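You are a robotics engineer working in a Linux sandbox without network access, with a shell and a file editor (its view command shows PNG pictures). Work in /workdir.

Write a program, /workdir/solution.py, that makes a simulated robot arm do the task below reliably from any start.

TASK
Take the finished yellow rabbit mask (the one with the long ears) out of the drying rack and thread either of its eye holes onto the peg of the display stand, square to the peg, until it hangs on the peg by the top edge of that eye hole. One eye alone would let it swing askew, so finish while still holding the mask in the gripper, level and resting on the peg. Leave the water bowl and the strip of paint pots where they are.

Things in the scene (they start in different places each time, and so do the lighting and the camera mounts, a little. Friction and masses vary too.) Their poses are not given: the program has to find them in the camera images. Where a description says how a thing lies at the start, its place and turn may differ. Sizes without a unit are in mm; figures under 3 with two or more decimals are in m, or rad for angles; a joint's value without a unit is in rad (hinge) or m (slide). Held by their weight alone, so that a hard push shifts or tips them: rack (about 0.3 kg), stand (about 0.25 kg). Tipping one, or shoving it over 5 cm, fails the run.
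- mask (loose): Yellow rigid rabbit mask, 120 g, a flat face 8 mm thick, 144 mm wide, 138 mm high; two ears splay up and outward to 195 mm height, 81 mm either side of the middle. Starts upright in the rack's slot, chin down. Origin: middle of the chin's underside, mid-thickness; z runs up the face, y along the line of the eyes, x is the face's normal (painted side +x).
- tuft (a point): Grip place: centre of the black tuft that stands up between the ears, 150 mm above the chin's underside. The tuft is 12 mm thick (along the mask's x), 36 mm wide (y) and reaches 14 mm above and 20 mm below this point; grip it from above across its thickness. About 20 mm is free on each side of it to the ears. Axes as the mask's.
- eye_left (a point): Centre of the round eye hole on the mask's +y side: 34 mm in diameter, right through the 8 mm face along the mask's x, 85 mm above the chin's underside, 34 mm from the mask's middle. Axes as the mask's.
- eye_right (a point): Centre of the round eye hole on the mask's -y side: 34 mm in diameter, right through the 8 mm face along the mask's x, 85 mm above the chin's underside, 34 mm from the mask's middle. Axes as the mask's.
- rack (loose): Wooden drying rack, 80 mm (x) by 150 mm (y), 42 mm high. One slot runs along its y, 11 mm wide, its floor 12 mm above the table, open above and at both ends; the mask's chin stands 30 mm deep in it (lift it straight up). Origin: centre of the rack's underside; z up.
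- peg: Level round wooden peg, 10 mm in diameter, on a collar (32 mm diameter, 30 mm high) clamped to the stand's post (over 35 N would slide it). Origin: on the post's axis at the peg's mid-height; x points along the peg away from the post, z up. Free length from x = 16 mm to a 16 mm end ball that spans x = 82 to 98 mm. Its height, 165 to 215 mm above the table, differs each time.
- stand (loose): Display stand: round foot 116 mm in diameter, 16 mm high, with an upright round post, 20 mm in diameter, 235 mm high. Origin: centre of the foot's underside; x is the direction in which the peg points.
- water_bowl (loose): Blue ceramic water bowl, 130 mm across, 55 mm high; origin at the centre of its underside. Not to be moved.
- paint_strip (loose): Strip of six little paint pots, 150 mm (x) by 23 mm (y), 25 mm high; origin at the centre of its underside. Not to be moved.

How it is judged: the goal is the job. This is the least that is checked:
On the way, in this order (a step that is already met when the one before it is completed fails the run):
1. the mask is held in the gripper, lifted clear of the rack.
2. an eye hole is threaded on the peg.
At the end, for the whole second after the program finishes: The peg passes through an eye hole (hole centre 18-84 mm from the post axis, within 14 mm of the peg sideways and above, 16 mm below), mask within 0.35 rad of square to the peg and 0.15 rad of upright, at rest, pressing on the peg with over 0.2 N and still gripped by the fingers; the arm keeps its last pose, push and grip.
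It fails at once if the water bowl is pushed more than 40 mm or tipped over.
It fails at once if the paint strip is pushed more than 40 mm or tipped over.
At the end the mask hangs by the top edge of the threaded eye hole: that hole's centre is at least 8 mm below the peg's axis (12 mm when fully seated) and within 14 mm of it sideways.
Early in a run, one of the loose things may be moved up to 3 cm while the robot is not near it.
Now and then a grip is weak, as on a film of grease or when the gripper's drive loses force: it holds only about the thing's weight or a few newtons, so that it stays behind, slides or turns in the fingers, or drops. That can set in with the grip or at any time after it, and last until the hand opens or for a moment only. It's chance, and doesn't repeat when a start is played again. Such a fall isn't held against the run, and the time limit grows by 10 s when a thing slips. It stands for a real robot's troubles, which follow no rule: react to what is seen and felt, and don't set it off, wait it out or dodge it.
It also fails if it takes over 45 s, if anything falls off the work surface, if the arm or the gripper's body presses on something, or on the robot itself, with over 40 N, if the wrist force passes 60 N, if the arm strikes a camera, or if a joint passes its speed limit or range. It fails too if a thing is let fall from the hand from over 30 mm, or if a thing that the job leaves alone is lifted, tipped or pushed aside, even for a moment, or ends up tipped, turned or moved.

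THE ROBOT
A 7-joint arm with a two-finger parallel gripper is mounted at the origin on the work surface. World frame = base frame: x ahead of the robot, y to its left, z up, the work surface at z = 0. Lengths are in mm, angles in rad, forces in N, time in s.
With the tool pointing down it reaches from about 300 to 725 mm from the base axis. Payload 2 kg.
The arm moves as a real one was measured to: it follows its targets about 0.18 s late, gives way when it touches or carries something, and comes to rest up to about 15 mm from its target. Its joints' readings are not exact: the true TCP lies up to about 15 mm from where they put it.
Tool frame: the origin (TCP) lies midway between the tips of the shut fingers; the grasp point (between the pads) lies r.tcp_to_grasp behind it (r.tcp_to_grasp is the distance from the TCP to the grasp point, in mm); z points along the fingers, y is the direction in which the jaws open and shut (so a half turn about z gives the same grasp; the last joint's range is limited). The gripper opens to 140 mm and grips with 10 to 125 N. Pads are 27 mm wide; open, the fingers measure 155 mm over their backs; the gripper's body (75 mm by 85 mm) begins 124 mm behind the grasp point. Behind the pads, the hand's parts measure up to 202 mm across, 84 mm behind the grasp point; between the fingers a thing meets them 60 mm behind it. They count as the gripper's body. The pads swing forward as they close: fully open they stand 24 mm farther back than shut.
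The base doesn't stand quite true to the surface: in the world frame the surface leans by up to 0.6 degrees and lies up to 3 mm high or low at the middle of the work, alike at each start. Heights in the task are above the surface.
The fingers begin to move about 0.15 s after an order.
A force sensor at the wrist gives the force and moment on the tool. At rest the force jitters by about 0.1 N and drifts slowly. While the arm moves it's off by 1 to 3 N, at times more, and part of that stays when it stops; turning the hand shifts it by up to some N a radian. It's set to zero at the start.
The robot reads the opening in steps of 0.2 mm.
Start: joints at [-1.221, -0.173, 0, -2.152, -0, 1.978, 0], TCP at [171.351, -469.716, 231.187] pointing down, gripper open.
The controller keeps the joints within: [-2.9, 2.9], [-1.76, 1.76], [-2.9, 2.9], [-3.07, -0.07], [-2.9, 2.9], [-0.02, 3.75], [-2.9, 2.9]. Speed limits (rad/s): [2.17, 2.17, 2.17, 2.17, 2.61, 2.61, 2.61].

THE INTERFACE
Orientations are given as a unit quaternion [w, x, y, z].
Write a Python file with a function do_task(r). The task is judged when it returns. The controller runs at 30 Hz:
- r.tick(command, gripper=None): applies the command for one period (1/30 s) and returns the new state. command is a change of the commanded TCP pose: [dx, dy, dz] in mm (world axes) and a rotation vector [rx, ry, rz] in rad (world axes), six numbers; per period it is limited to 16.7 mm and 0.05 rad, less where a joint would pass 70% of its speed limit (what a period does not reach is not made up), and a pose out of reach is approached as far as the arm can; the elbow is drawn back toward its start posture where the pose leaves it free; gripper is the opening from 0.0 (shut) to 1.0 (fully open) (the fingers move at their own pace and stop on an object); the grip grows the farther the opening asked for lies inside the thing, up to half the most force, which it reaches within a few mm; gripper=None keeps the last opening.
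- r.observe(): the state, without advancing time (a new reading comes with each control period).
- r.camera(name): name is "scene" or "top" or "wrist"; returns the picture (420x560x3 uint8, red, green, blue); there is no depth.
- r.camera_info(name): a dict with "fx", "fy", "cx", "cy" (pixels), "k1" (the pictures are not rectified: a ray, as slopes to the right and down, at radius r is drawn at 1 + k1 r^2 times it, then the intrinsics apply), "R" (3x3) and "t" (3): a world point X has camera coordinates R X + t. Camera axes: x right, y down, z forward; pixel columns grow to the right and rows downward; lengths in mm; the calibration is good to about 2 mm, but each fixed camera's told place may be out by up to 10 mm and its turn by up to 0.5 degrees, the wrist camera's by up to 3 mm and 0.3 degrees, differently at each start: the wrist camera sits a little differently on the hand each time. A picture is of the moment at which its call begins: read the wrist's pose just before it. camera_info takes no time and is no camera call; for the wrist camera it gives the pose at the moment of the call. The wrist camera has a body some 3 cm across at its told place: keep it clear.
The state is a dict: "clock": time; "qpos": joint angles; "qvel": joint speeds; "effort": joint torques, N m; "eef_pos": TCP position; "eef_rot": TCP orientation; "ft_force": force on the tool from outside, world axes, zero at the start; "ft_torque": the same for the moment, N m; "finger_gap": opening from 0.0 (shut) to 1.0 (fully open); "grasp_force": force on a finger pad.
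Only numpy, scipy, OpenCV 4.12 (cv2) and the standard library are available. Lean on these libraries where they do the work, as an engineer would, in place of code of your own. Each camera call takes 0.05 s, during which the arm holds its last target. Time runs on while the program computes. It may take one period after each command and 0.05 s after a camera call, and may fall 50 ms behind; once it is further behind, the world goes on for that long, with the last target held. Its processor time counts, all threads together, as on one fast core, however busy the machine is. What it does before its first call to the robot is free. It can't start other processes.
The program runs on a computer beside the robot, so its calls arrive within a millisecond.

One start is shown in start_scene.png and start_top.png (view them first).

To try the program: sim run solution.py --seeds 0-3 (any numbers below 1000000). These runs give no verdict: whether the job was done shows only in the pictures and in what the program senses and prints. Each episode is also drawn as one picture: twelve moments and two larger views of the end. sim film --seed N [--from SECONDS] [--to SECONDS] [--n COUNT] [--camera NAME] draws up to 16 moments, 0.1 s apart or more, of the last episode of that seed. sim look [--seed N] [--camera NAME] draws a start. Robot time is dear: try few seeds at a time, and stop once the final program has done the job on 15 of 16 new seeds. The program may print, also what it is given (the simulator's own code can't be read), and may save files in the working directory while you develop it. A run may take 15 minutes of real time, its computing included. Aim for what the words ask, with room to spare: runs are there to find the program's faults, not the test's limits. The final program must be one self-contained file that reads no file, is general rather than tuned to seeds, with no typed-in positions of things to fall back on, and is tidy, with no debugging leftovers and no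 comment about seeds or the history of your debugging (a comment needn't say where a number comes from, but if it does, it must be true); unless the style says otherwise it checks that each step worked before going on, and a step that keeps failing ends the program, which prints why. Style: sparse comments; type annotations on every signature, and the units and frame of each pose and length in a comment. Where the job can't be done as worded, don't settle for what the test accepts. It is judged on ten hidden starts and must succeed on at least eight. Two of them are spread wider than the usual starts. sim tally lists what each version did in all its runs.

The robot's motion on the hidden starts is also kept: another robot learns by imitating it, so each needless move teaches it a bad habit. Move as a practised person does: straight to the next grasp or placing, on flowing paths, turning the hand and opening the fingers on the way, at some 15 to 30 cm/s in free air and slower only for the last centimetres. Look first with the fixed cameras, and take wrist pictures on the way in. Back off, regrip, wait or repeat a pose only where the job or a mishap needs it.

View /workdir/start_scene.png

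View /workdir/start_top.png

```bash
cd /workdir; ls -la; sim --help; sim run --help; sim look --help; sim film --help; nproc; python3 -c "import scipy,cv2,sys;print(scipy.__version__,cv2.__version__,sys.version)"; python3 -c "import matplotlib"
```

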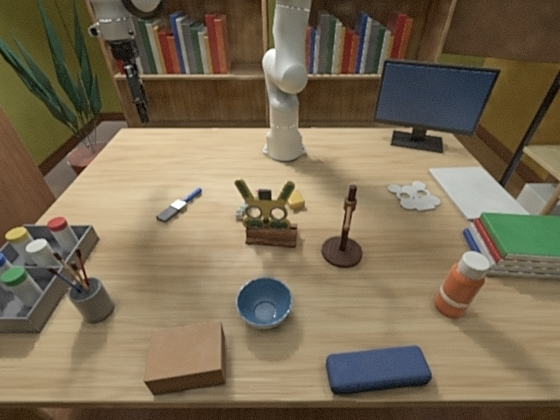

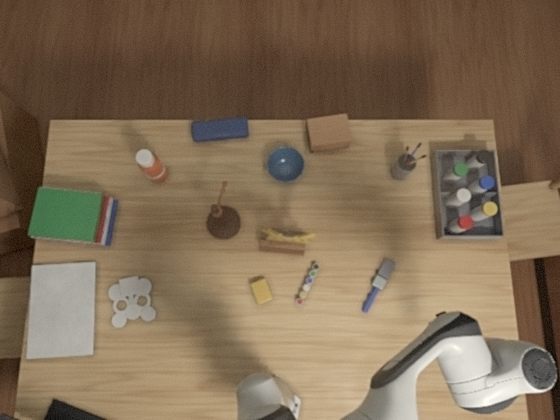

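```text
total 676
drwxr-xr-x  3 agent agent   4096 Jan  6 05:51 .
drwxr-xr-x 23 root  root    4096 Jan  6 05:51 ..
drwxr-xr-x  2 agent agent   4096 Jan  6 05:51 pics
-rw-r--r--  1 agent agent 350465 Jan  1  1970 start_scene.png
-rw-r--r--  1 agent agent 325116 Jan  1  1970 start_top.png
usage: sim [-h] {run,look,film,tally} ...

positional arguments:
  {run,look,film,tally}

options:
  -h, --help            show this help message and exit
usage: sim run [-h] [--seeds SEEDS] [--film] program

positional arguments:
  program

options:
  -h, --help     show this help message and exit
  --seeds SEEDS
  --film
usage: sim look [-h] [--seed SEED] [--camera CAMERA]

options:
  -h, --help       show this help message and exit
  --seed SEED
  --camera CAMERA
usage: sim film [-h] [--seed SEED] [--from START] [--to STOP] [--n N]
                [--camera CAMERA]

options:
  -h, --help       show this help message and exit
  --seed SEED
  --from START
  --to STOP
  --n N
  --camera CAMERA
4
1.16.1 4.12.0 3.13.15 (main, Aug  5 2026, 12:25:43) [GCC 15.3.0]
Traceback (most recent call last):
  File "<string>", line 1, in <module>
    import matplotlib
ModuleNotFoundError: No module named 'matplotlib'
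```

```bash
cd /workdir; ls pics; for s in 1 2; do sim look --seed $s; done; sim look --seed 1 --camera wrist; ls pics
mkdir -p d; cat > grab.py <<'E'
import numpy as np, pickle, time, os
def do_task(r):
    s=r.observe()
    d={n:(r.camera_info(n),r.camera(n)) for n in ("scene","top","wrist")}
    d['s']=s
    k=len([f for f in os.listdir('d') if f.startswith('s')])
    pickle.dump(d,open('d/s%d.pkl'%time.time_ns(),'wb'))
    print(s, r.tcp_to_grasp,[a for a in dir(r) if a[0]!='_'])
    for n in ("scene","top","wrist"): print(n,d[n][0])
E
time sim run grab.py --seeds 0-1; ls d pics
```

```text
picture: /workdir/pics/look_1.png
picture: /workdir/pics/look_2.png
picture: /workdir/pics/look_3.png
look_1.png
look_2.png
look_3.png
seed 0: ran (1.45 s)
  peaks (forces smoothed over 0.04 s; joint_speed as a share of its limit): {'wrist_N': 0.08, 'joint_speed': 0.0}
  printed:
    {'clock': 0.0, 'qpos': array([-1.22100033e+00, -1.74301996e-01,  4.53425160e-05, -2.15076180e+00,
           -1.60614168e-07,  1.97824604e+00,  4.62499929e-06]), 'qvel': array([-0.00083257,  0.00048735, -0.00089006,  0.00014407,  0.00015439,
            0.00179001,  0.0002366 ]), 'effort': array([ -0.07047239, -25.5993178 ,  -0.28270597,  23.56930154,
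             0.63639594,   2.44807009,   0.1417616 ]), 'eef_pos': array([ 171.53342714, -470.15293543,  232.07790145]), 'eef_rot': array([ 5.15266833e-04,  8.19372554e-01, -5.73260692e-01,  7.29500874e-04]), 'ft_force': array([0., 0., 0.]), 'ft_torque': array([-0.00143797, -0.00093013, -0.00216293]), 'grasp_force': 0.0, 'finger_gap': 1.0} 18.8 ['MotionError', 'camera', 'camera_info', 'observe', 'tcp_to_grasp', 'tick']
    scene {'fx': 308.2785106649641, 'fy': 308.2785106649641, 'cx': 282.47622580589456, 'cy': 208.0933189622754, 'k1': -0.0008461987705484964, 'R': array([[-0.04963415,  0.99876691,  0.00105491],
           [ 0.6722552 ,  0.03418911, -0.73952961],
           [-0.73865377, -0.03599675, -0.6731232 ]]), 't': array([  46.75845727, -277.62590719, 1321.39991832])}
    top {'fx': 428.4494838949432, 'fy': 428.4494838949432, 'cx': 274.85114078693664, 'cy': 215.75846031499358, 'k1': 0.00903481210409404, 'R': array([[-0.02509618, -0.99967309,  0.00488874],
           [-0.97359651,  0.02333104, -0.22708036],
           [ 0.22689207, -0.01045851, -0.97386375]]), 't': array([ -20.0500102 ,  597.12089769, 1308.67577483])}
    wrist {'fx': 344.9170874085248, 'fy': 344.9170874085248, 'cx': 276.62131729661945, 'cy': 206.460926334585, 'k1': -0.02737885957318389, 'R': array([[ 9.39672347e-01,  3.42075691e-01,  3.19484663e-04],
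           [ 3.34024439e-01, -9.17756423e-01,  2.14827423e-01],
           [ 7.37804485e-02, -2.01760673e-01, -9.76651973e-01]]), 't': array([ -24.02387858, -517.14513574,  352.69906169])}
seed 1: ran (1.45 s)
  peaks (forces smoothed over 0.04 s; joint_speed as a share of its limit): {'wrist_N': 0.08, 'joint_speed': 0.0}
  printed:
    {'clock': 0.0, 'qpos': array([-1.22099742e+00, -1.74299323e-01,  4.12746471e-05, -2.15076471e+00,
            6.63372744e-07,  1.97825375e+00, -1.14045615e-06]), 'qvel': array([-0.00071474,  0.0007866 ,  0.00064731,  0.00084117,  0.00025554,
            0.00117836,  0.00046746]), 'effort': array([ -0.06966961, -25.59334431,  -0.27983429,  23.57641231,
             0.64171705,   2.45036433,   0.14166807]), 'eef_pos': array([ 171.53361482, -470.15414209,  232.07587111]), 'eef_rot': array([ 5.15283240e-04,  8.19373800e-01, -5.73258909e-01,  7.30794480e-04]), 'ft_force': array([0., 0., 0.]), 'ft_torque': array([ 0.0021344 , -0.00488341,  0.00144481]), 'grasp_force': 0.0, 'finger_gap': 1.0} 18.8 ['MotionError', 'camera', 'camera_info', 'observe', 'tcp_to_grasp', 'tick']
    scene {'fx': 308.2785106649641, 'fy': 308.2785106649641, 'cx': 282.47622580589456, 'cy': 208.0933189622754, 'k1': -0.0008461987705484964, 'R': array([[-1.40397733e-03,  9.99997247e-01,  1.88025946e-03],
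           [ 6.51545663e-01,  2.34113753e-03, -7.58605806e-01],
           [-7.58608119e-01,  1.60009541e-04, -6.51547156e-01]]), 't': array([  10.64504601, -275.05489449, 1305.75115149])}
    top {'fx': 428.4494838949432, 'fy': 428.4494838949432, 'cx': 274.85114078693664, 'cy': 215.75846031499358, 'k1': 0.00903481210409404, 'R': array([[-0.03633179, -0.99932696, -0.00506306],
           [-0.97161356,  0.03650847, -0.23373964],
           [ 0.23376717, -0.00357284, -0.97228604]]), 't': array([   8.66071859,  587.98299701, 1327.12678805])}
    wrist {'fx': 344.9170874085248, 'fy': 344.9170874085248, 'cx': 276.62131729661945, 'cy': 206.460926334585, 'k1': -0.02737885957318389, 'R': array([[ 9.39672347e-01,  3.42075691e-01,  3.19484663e-04],
           [ 3.34024439e-01, -9.17756423e-01,  2.14827423e-01],
           [ 7.37804485e-02, -2.01760673e-01, -9.76651973e-01]]), 't': array([ -24.02311715, -517.14490036,  352.69845535])}
2 run
d:
s1799214710572059446.pkl
s1799214711408020430.pkl

pics:
look_1.png
look_2.png
look_3.png

real	0m3.587s
user	0m0.020s
sys	0m0.008s
```

```bash
cd /workdir; cat > grab.py <<'E'
import numpy as np, pickle, time, os
def do_task(r):
    s=r.observe()
    d={n:(r.camera_info(n),r.camera(n)) for n in ("scene","top","wrist")}
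    d['s']=s
    k=len([f for f in os.listdir('d') if f.startswith('s')])
    pickle.dump(d,open('d/s%02d.pkl'%k,'wb'))
E
rm d/*; sim run grab.py --seeds 0-23 | tail -2; ls d; cat > mont.py <<'E'
import pickle,cv2,numpy as np,glob
fs=sorted(glob.glob('d/s*.pkl'))
D=[pickle.load(open(f,'rb')) for f in fs]
for n in('scene','top'):
  for j in range(2):
    im=[d[n][1][...,::-1] for d in D[j*12:j*12+12]]
    cv2.imwrite(f'm_{n}{j}.png',np.vstack([np.hstack(im[i*3:i*3+3]) for i in range(4)]))
E
python3 mont.py
```

View /workdir/m_scene0.png

View /workdir/m_top0.png

View /workdir/pics/look_3.png

```text
  peaks (forces smoothed over 0.04 s; joint_speed as a share of its limit): {'wrist_N': 0.08, 'joint_speed': 0.0}
24 run
s00.pkl
s01.pkl
s02.pkl
s03.pkl
s04.pkl
s05.pkl
s06.pkl
s07.pkl
s08.pkl
s09.pkl
s10.pkl
s11.pkl
s12.pkl
s13.pkl
s14.pkl
s15.pkl
s16.pkl
s17.pkl
s18.pkl
s19.pkl
s20.pkl
s21.pkl
s22.pkl
s23.pkl
```

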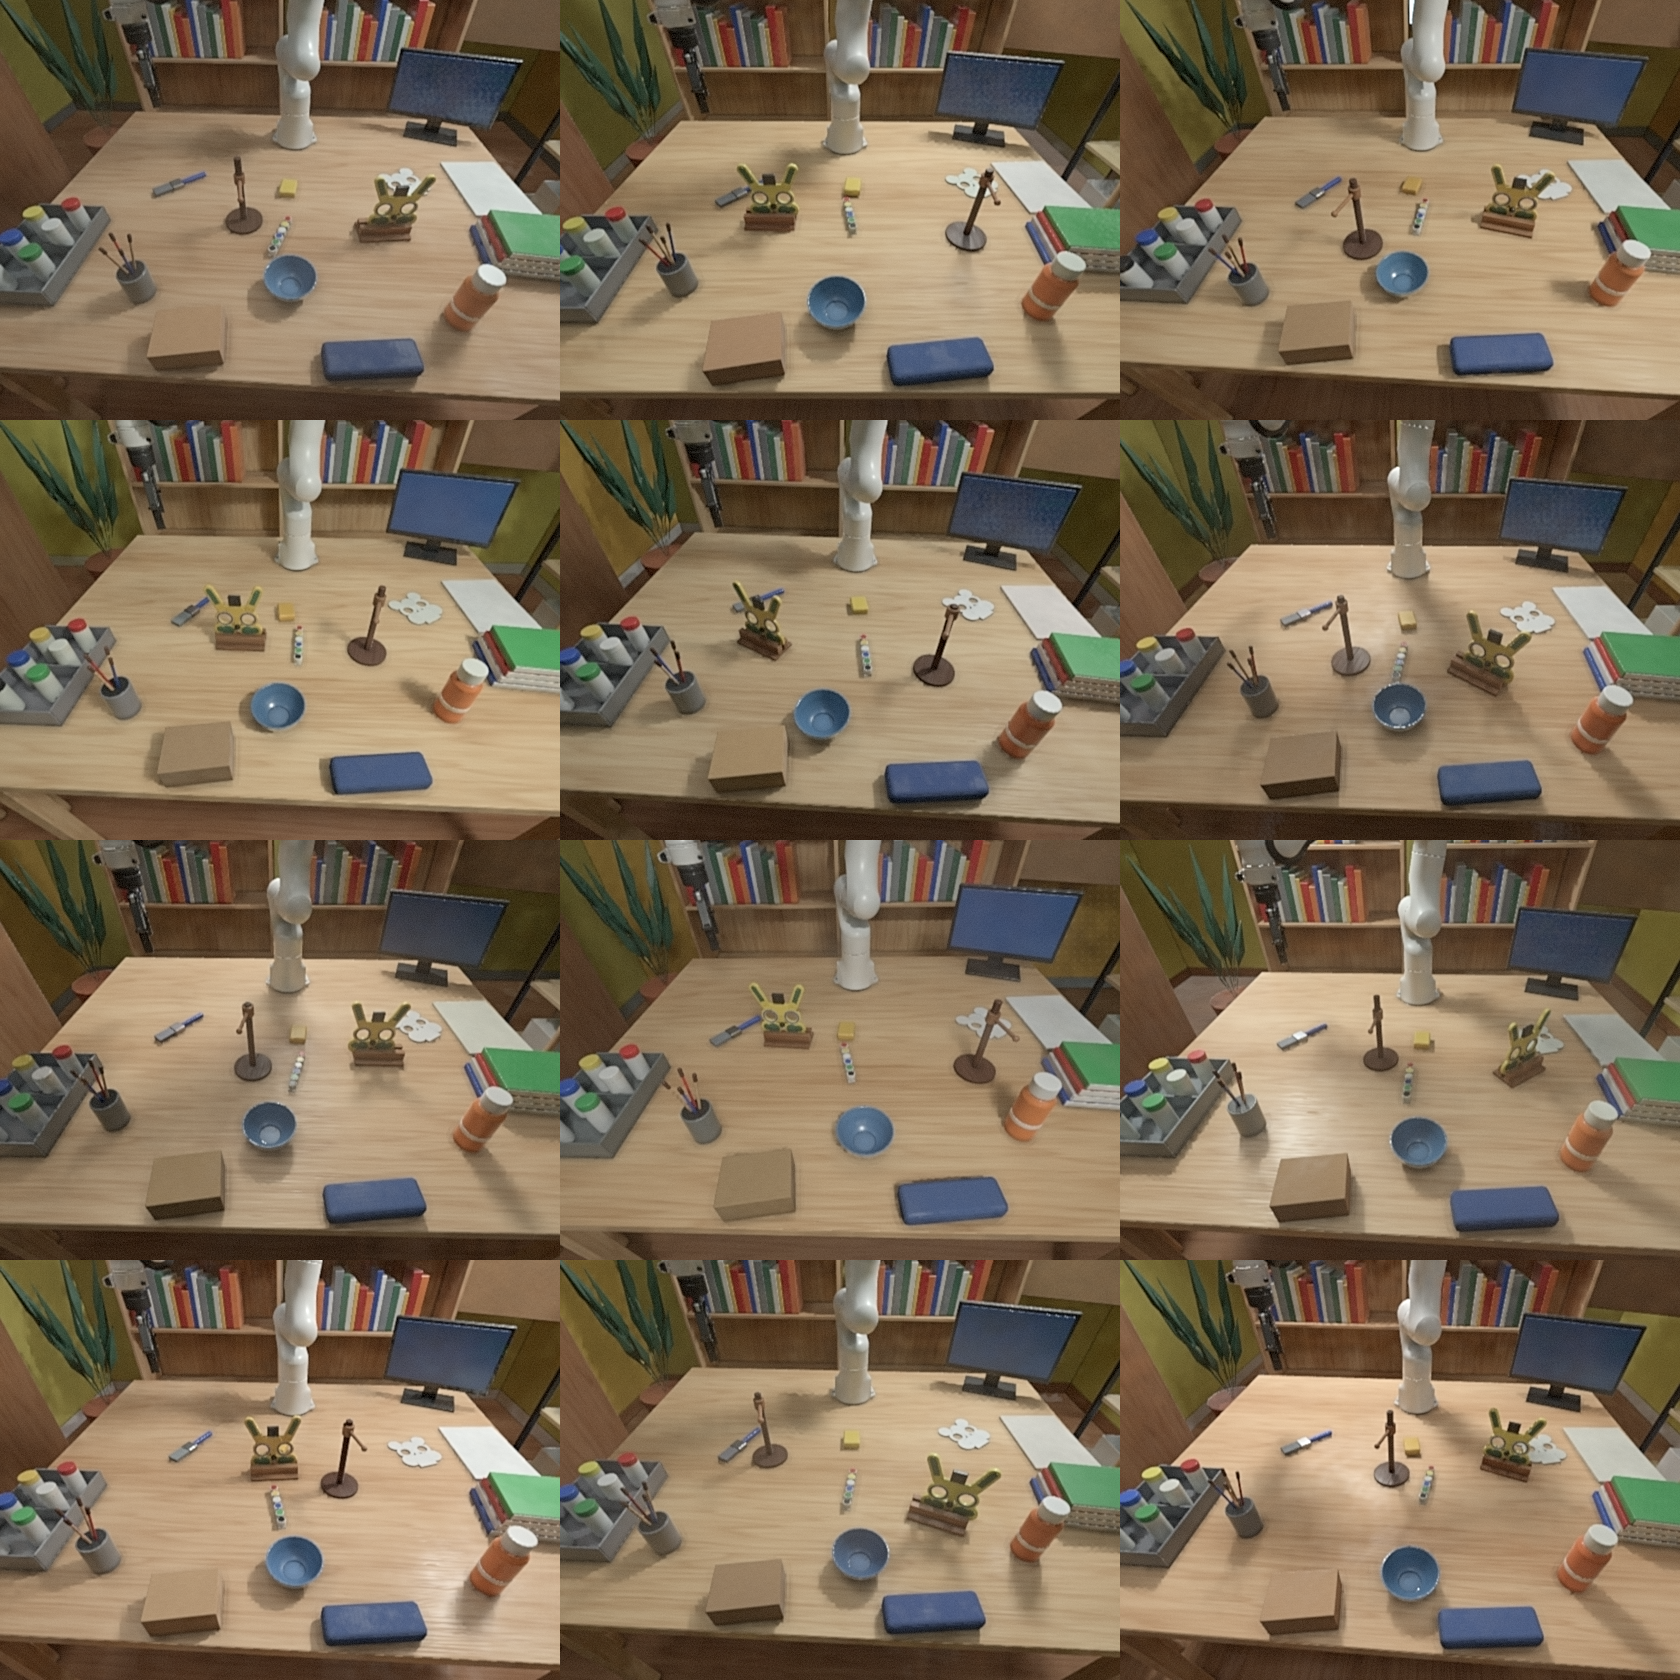

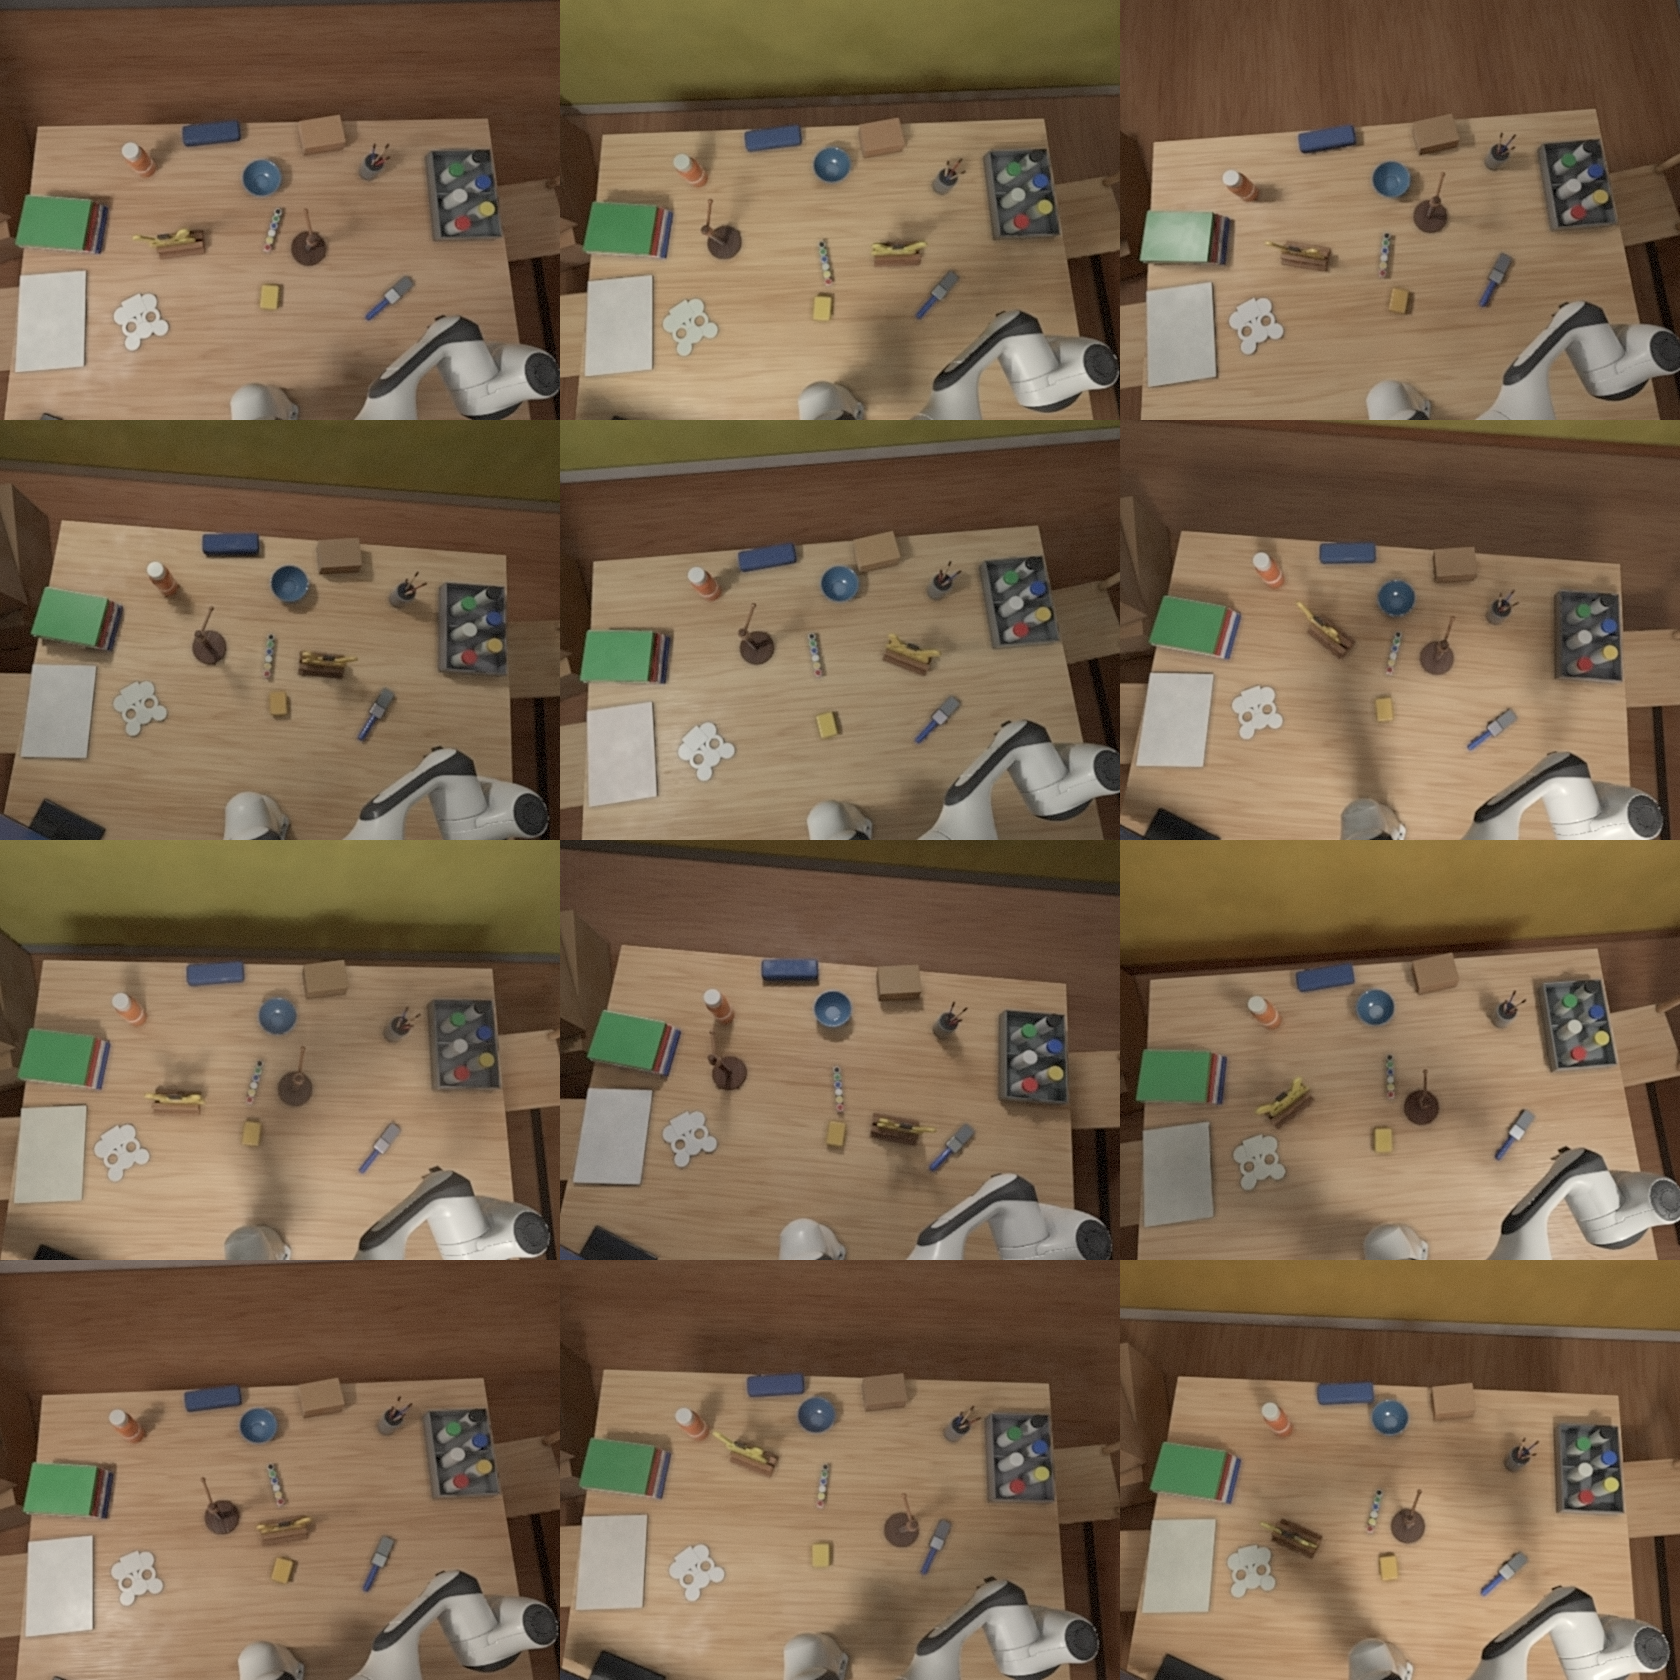

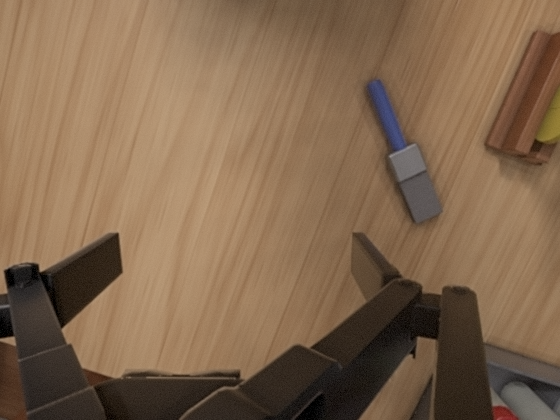

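```bash
cd /workdir; cat > z.py <<'E'
import pickle,cv2,numpy as np,glob
from scipy.spatial.transform import Rotation as Ro
fs=sorted(glob.glob('d/s*.pkl'))
D=[pickle.load(open(f,'rb')) for f in fs]
np.set_printoptions(precision=3,suppress=True)
for d in D[:3]:
    s=d['s'];R=Ro.from_quat(s['eef_rot'],scalar_first=True).as_matrix();c=d['wrist'][0]
    print(R, R.T@(-c['R'].T@c['t']-s['eef_pos']), R.T@c['R'].T,sep='\n')
    for n in('scene','top'): c=d[n][0];print(-c['R'].T@c['t'])
im=[cv2.resize(D[i]['scene'][1][140:280,160:460,::-1],None,fx=3,fy=3,interpolation=cv2.INTER_CUBIC) for i in (3,5,8,9,12,13,14,15)]
cv2.imwrite('z.png',np.vstack([np.hstack(im[i*2:i*2+2]) for i in range(4)]))
E
python3 z.py
```

View /workdir/z.png

View /workdir/m_top1.png

```text
[[ 0.343 -0.939  0.001]
 [-0.939 -0.343 -0.002]
 [ 0.002  0.    -1.   ]]
[ -70.75   -23.57  -223.618]
[[ 0.001  0.977  0.213]
 [-1.     0.001 -0.   ]
 [-0.    -0.213  0.977]]
[1165.013   10.357  684.103]
[ 283.923  -20.288 1410.164]
[[ 0.343 -0.939  0.001]
 [-0.939 -0.343 -0.002]
 [ 0.002  0.    -1.   ]]
[ -70.75   -23.57  -223.619]
[[ 0.001  0.977  0.213]
 [-1.     0.001 -0.   ]
 [-0.    -0.213  0.977]]
[1169.779  -10.21   642.08 ]
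[ 261.368   -8.07  1427.826]
[[ 0.343 -0.939  0.001]
 [-0.939 -0.343 -0.002]
 [ 0.002  0.    -1.   ]]
[ -70.752  -23.566 -223.617]
[[ 0.001  0.977  0.213]
 [-1.     0.001 -0.   ]
 [-0.    -0.213  0.977]]
[1183.144   19.598  665.939]
[ 276.248    7.047 1437.575]
```

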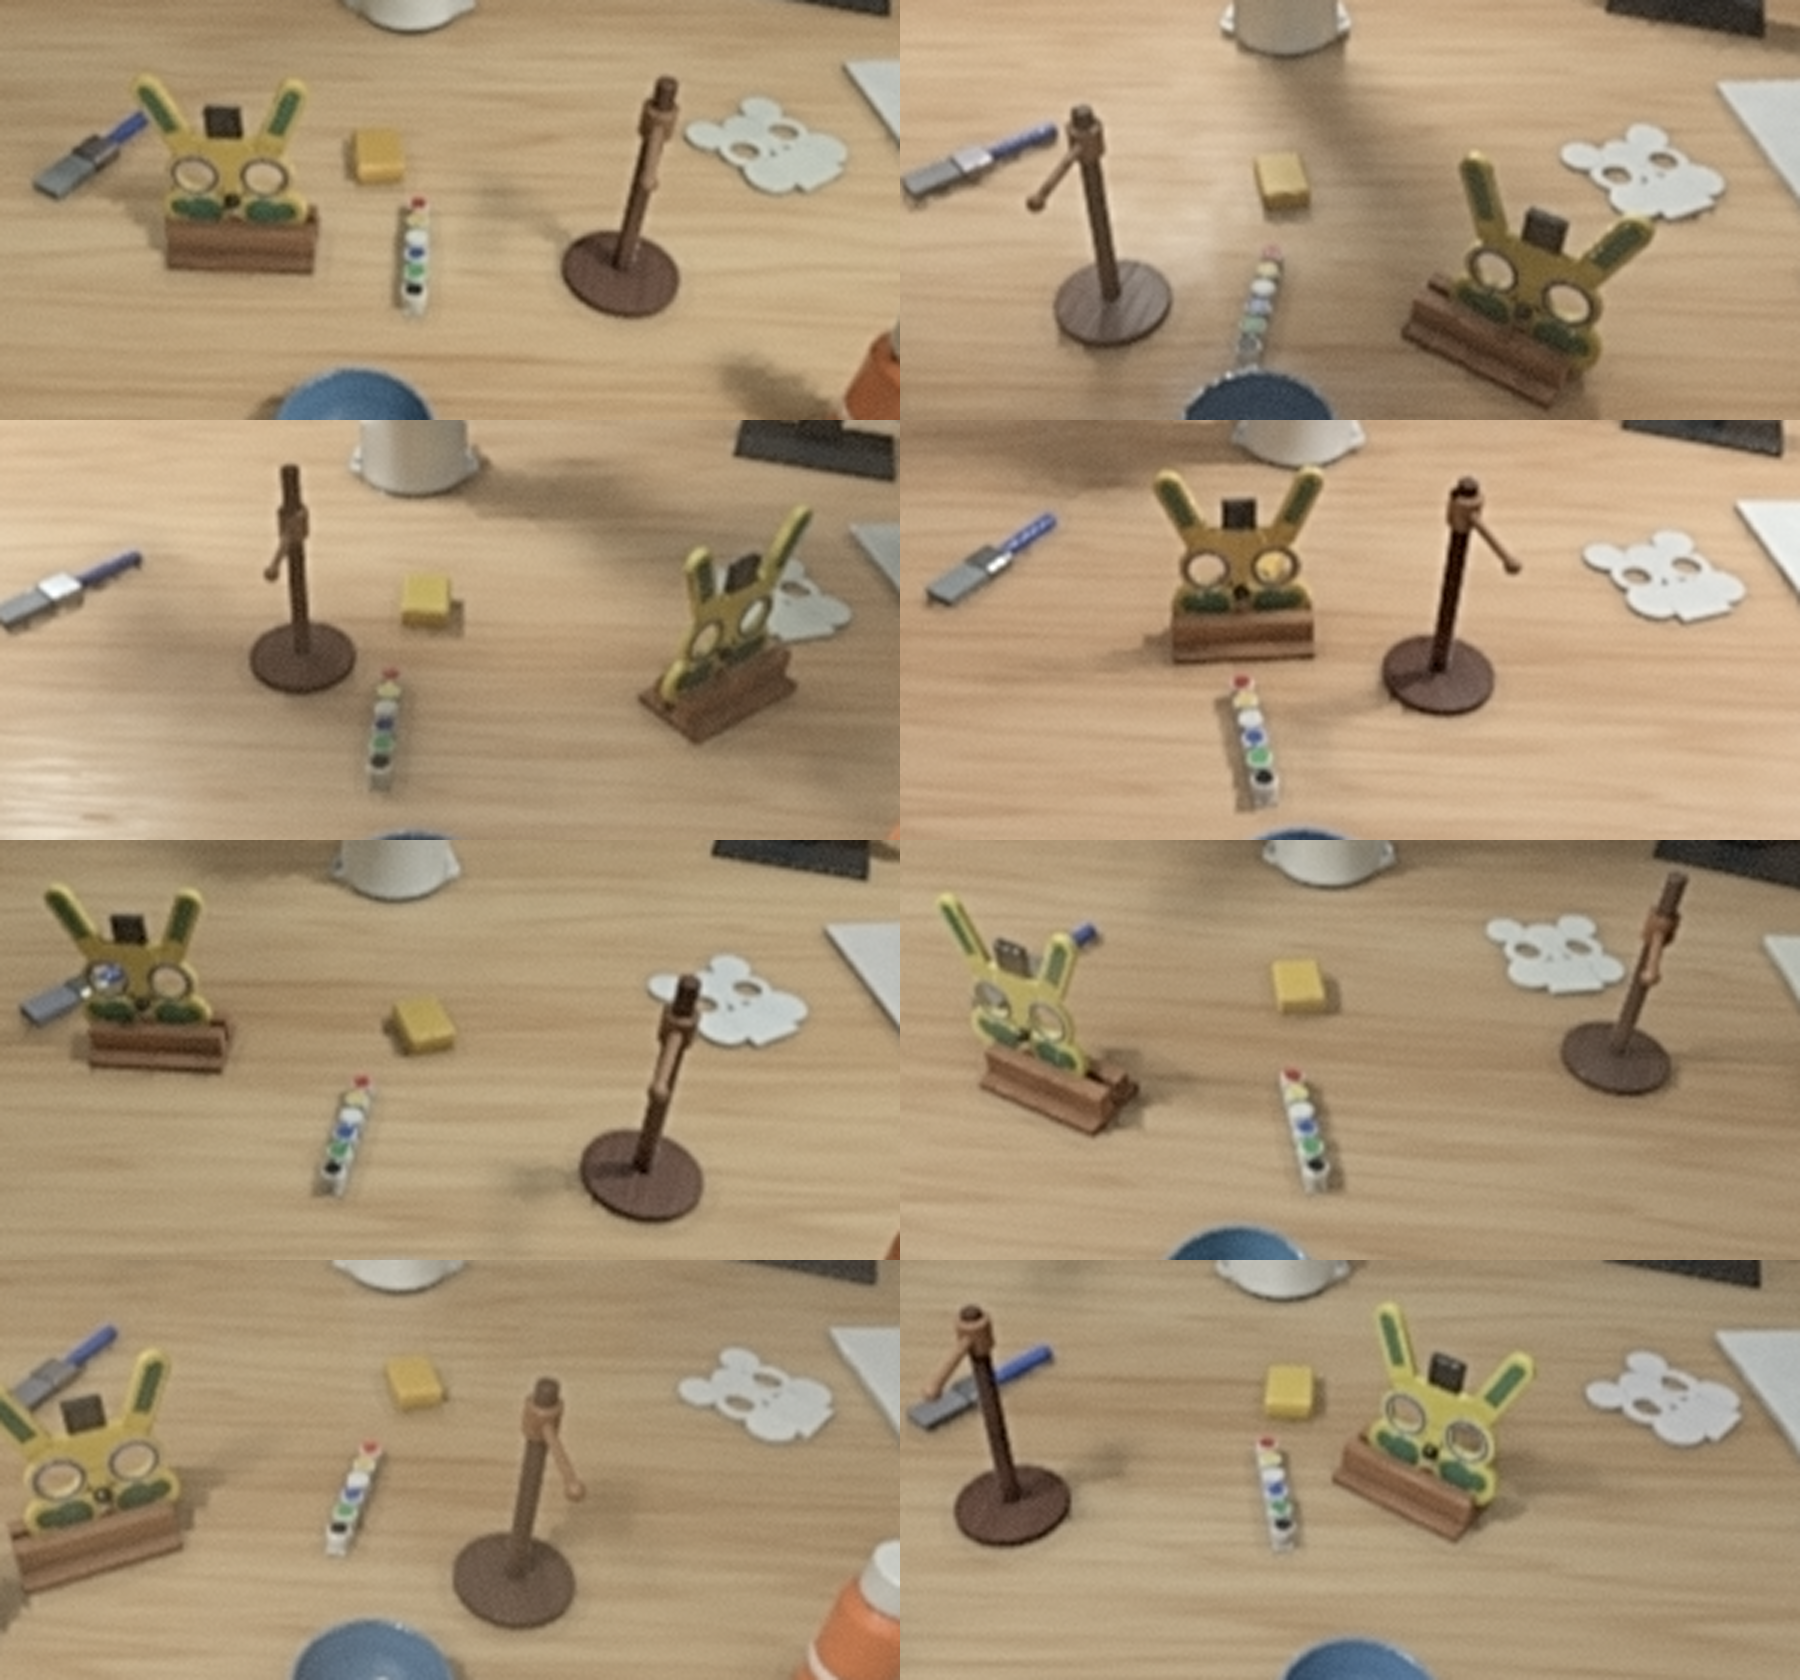

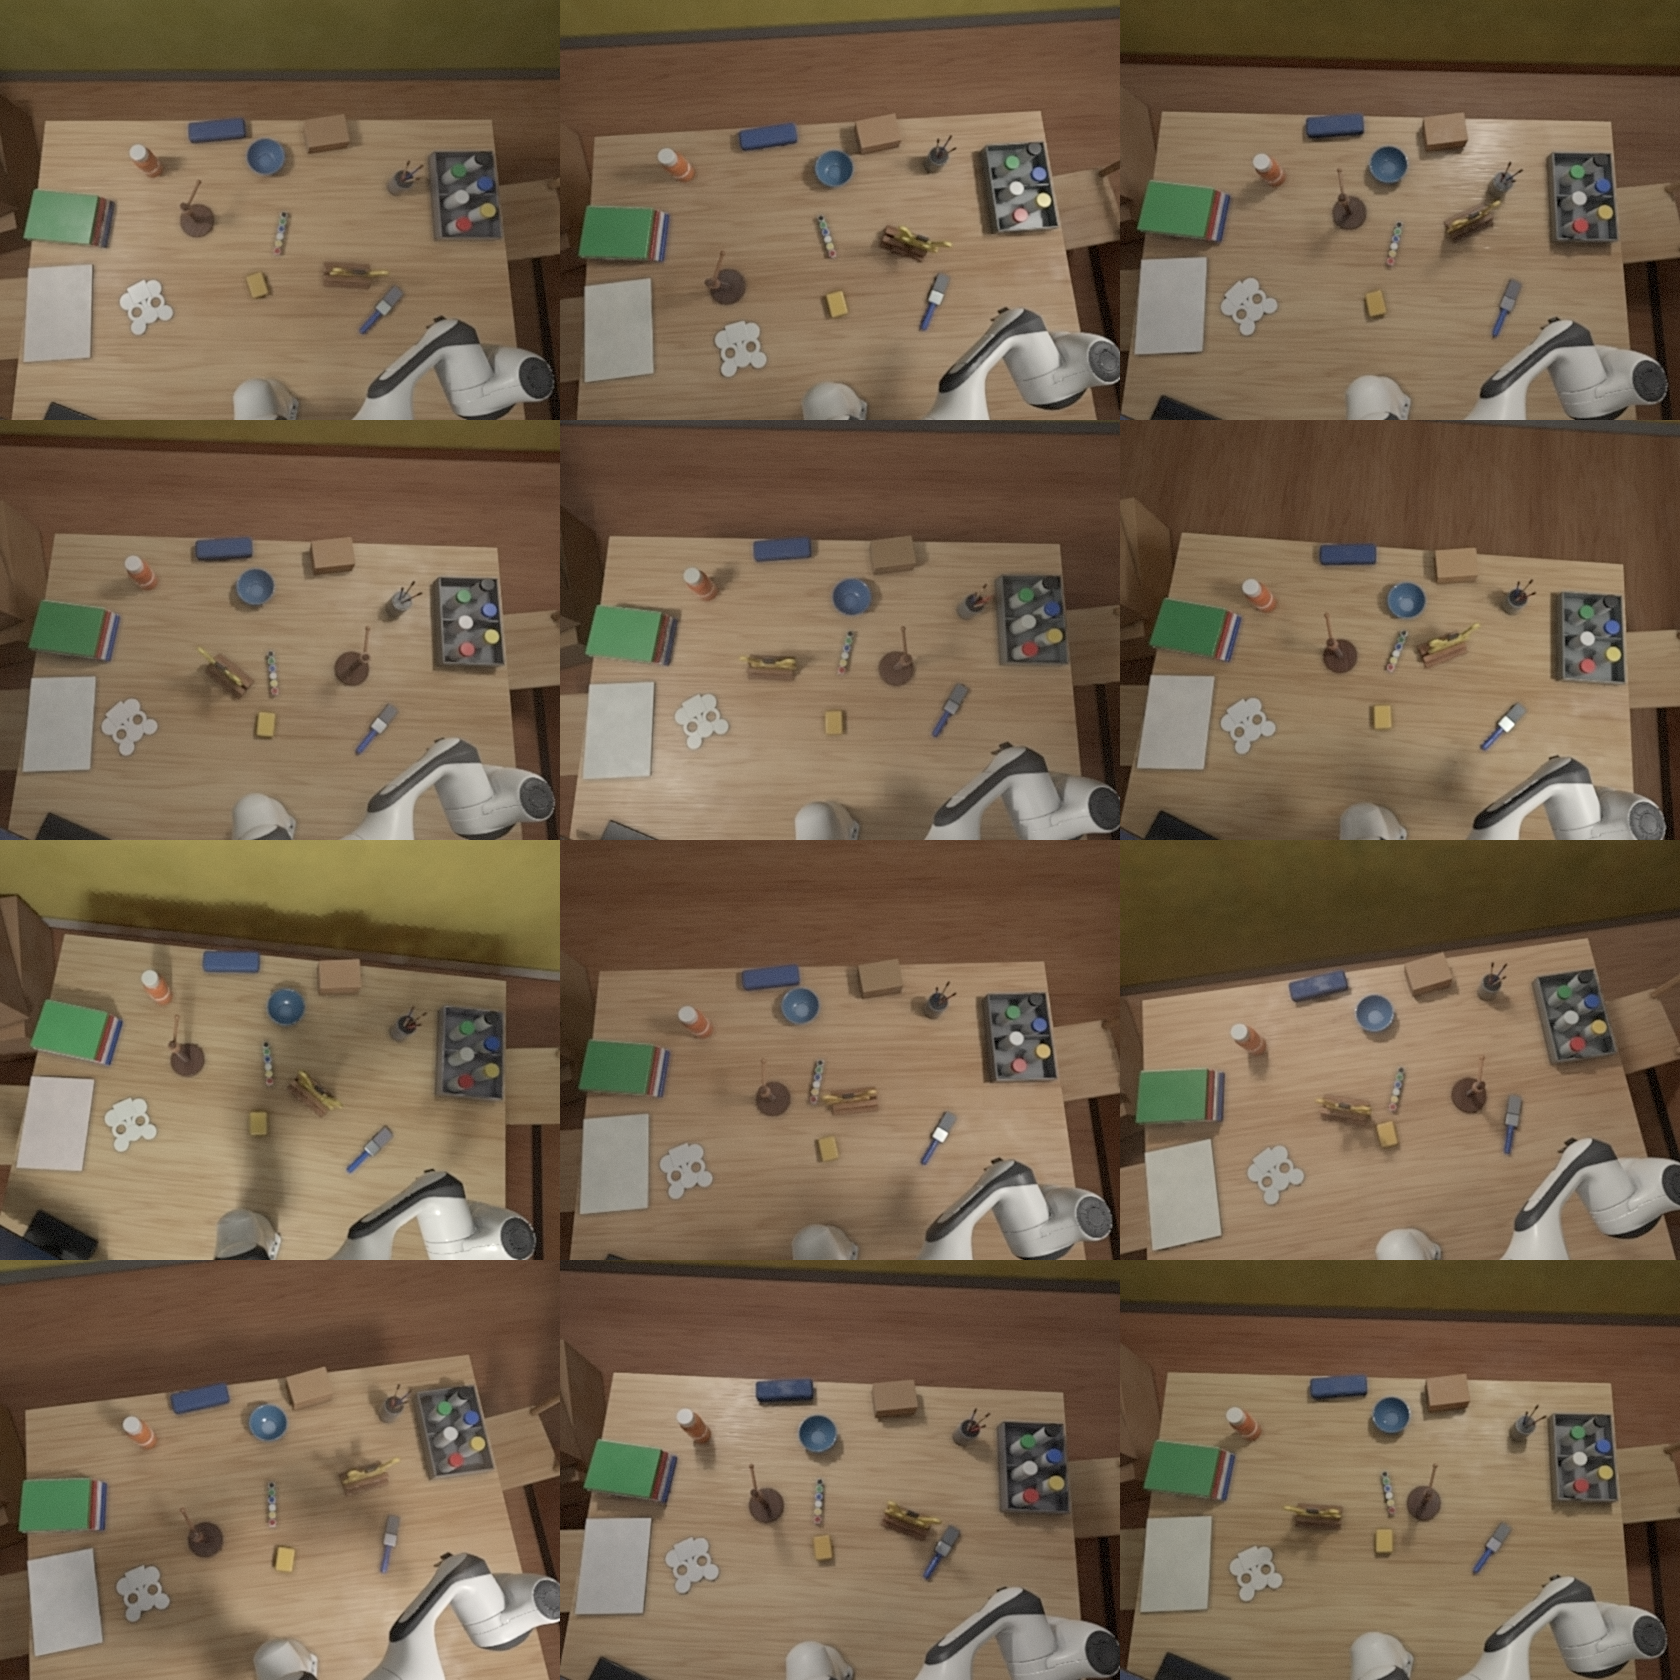

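```bash
cd /workdir; cat > ex.py <<'E'
import numpy as np, pickle
from scipy.spatial.transform import Rotation as Ro
def back(c,uv,z):
    d=c['R'].T@np.array([(uv[0]-c['cx'])/c['fx'],(uv[1]-c['cy'])/c['fy'],1]);o=-c['R'].T@c['t'];return o+d*(z-o[2])/d[2]
def down(yaw,tilt=0): return Ro.from_euler('z',yaw)*Ro.from_euler('y',tilt)*Ro.from_euler('x',np.pi)
def do_task(r):
    s=r.observe();c=r.camera_info('scene')
    T=back(c,(234,180.3),164);S=back(c,(366.7,229),16);print(T,S)
    st=dict(p=s['eef_pos'].copy(),R=Ro.from_quat(s['eef_rot'],scalar_first=True));log=[];pics=[]
    def go(p,R,dur,g=None,wait=20,pic=True):
        p0,R0=st['p'],st['R'];rv=(R*R0.inv()).as_rotvec();n=int(dur*30);u0=0
        for i in range(n+wait):
            t=min(1,(i+1)/n);u=t**3*(10-15*t+6*t*t)
            s=r.tick(np.r_[(p-p0)*(u-u0),rv*(u-u0)],g);u0=u
            log.append((p0+(p-p0)*u,(Ro.from_rotvec(rv*u)*R0).as_quat(scalar_first=True),s))
        st.update(p=np.array(p,float),R=R)
        print(round(s['clock'],2),np.round(s['eef_pos']-p,1),np.round((Ro.from_quat(s['eef_rot'],scalar_first=True)*R.inv()).as_rotvec(),3),np.round(s['qpos'],2),np.round(s['ft_force'],2),s['finger_gap'],s['grasp_force'])
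        if pic:
            d={n:(r.camera_info(n),r.camera(n)) for n in ("wrist","scene","top")};d['s']=s;pics.append(d)
    A=down(-np.pi/2)
    go(np.array([400,-330,310.]),A,1.8,.4,wait=5,pic=False)
    go(T+[0,0,130],A,1.5)
    go(T+[150,-40,60],Ro.from_euler('y',.55)*A,2,1.)
    go(T+[110,-40,0],Ro.from_euler('y',.7)*A,1.2,1.)
    go(T+[100,-40,90],Ro.from_euler('y',.3)*A,1.2,.4,wait=1,pic=False)
    go(T+[0,0,70],A,1.5,.4)
    for d in([3,0,0],[6,0,0],[3,0,0],[0,0,0],[0,0,-3],[0,0,-6],[0,3,-6],[0,6,-6]): go(T+[0,0,70]+d,A,.2,wait=15,pic=False)
    go(T+[0,0,20],A,1)
    go(S+[125,-34,290],A,2.5,.1)
    go(S+[135,-34,225],A,1,.1)
    pickle.dump((log,pics),open('ex.pkl','wb'))
E
sim run ex.py --seeds 3; python3 -c "
import pickle,cv2,numpy as np
log,p=pickle.load(open('ex.pkl','rb'))
im=[d['wrist'][1][...,::-1] for d in p]+[p[-1]['scene'][1][...,::-1],p[4]['scene'][1][...,::-1]]
cv2.imwrite('z.png',np.vstack([np.hstack(im[i*3:i*3+3]) for i in range(3)]))"
```

View /workdir/z.png

```text
seed 3: ran (26.52 s)
  peaks (forces smoothed over 0.04 s; joint_speed as a share of its limit): {'wrist_N': 4.52, 'joint_speed': 0.56}
  printed:
    [ 513.65415849 -165.55077116  164.        ] [543.15870143 212.74504368  16.        ]
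    1.97 [-3.3 -0.8 -2.6] [-0.02  -0.001  0.02 ] [-0.96 -0.17  0.25 -1.95  0.03  1.8   0.83] [ 0.55 -0.74 -0.53] 0.39999999999999997 0.0
    4.13 [-6.2  2.5 -1.7] [0.004 0.002 0.014] [-0.59 -0.09  0.26 -1.9   0.03  1.81  1.22] [ 0.12 -0.45 -0.3 ] 0.39999999999999997 0.0
    6.95 [-65.1  14.1   3.6] [-0.023 -0.159 -0.02 ] [-0.22  0.93 -0.08 -0.52 -0.06  1.08  1.3 ] [-0.16 -0.26 -0.97] 1.0 0.0
    8.97 [-58.4  20.    1.9] [ 0.001 -0.17  -0.019] [-0.2   0.91 -0.09 -0.74 -0.06  1.14  1.3 ] [ 0.26 -0.42 -1.37] 1.0 0.0
    10.35 [-54.5   6.1  11.6] [-0.037 -0.139 -0.018] [-0.22  0.27 -0.09 -1.49 -0.06  1.62  1.29] [-0.64 -0.72 -0.45] 0.39999999999999997 0.0
    12.52 [-61.9  11.8   3.2] [-0.017 -0.134 -0.017] [-0.27 -0.38 -0.07 -2.38  0.    2.13  1.25] [ 0.46 -0.62 -0.37] 0.39999999999999997 0.0
    13.37 [-63.6  12.6   3.7] [-0.018 -0.137 -0.017] [-0.28 -0.38 -0.06 -2.38  0.01  2.13  1.25] [ 0.1  -0.3  -0.51] 0.39999999999999997 0.0
    14.07 [-65.4  13.3   4.1] [-0.018 -0.14  -0.017] [-0.29 -0.38 -0.05 -2.38  0.01  2.14  1.25] [ 0.17 -0.26 -0.21] 0.39999999999999997 0.0
    14.77 [-62.7  12.2   4.1] [-0.019 -0.14  -0.017] [-0.29 -0.38 -0.05 -2.38  0.01  2.14  1.25] [-0.19 -0.56 -0.43] 0.39999999999999997 0.0
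    15.47 [-60.8  11.4   3.2] [-0.018 -0.138 -0.017] [-0.3  -0.38 -0.04 -2.38  0.01  2.14  1.24] [ 0.28 -0.36 -0.19] 0.39999999999999997 0.0
    16.17 [-62.3  12.1   3.5] [-0.017 -0.135 -0.017] [-0.3  -0.38 -0.04 -2.38  0.01  2.14  1.24] [ 0.52 -0.59  0.04] 0.39999999999999997 0.0
    16.87 [-62.7  12.3   3.9] [-0.017 -0.136 -0.017] [-0.3  -0.38 -0.04 -2.39  0.02  2.15  1.24] [ 0.01 -0.5  -0.45] 0.39999999999999997 0.0
    17.57 [-62.1  12.1   3.5] [-0.017 -0.135 -0.013] [-0.3  -0.38 -0.03 -2.39  0.02  2.15  1.24] [ 0.38 -0.24 -0.07] 0.39999999999999997 0.0
    18.27 [-61.7  11.6   3. ] [-0.016 -0.134 -0.009] [-0.3  -0.38 -0.03 -2.39  0.02  2.15  1.24] [ 0.32 -0.58 -0.04] 0.39999999999999997 0.0
    19.93 [-65.1  14.6   5.9] [-0.02  -0.141 -0.015] [-0.31 -0.36 -0.03 -2.48  0.02  2.27  1.23] [ 0.11 -0.36  0.07] 0.39999999999999997 0.0
    23.25 [-67.9  17.2   1.1] [ 0.009 -0.162  0.012] [ 0.1   0.05  0.24 -1.75 -0.06  1.95  1.92] [ 0.36 -0.27 -0.22] 0.09999999999999999 0.0
    25.07 [-64.8  18.8   3.6] [ 0.005 -0.142  0.011] [ 0.21  0.12  0.13 -1.8  -0.06  2.06  1.92] [ 0.43 -0.31 -0.12] 0.09999999999999999 0.0
seed 3 drawn, picture: /workdir/pics/film_27_3.png
1 run
```

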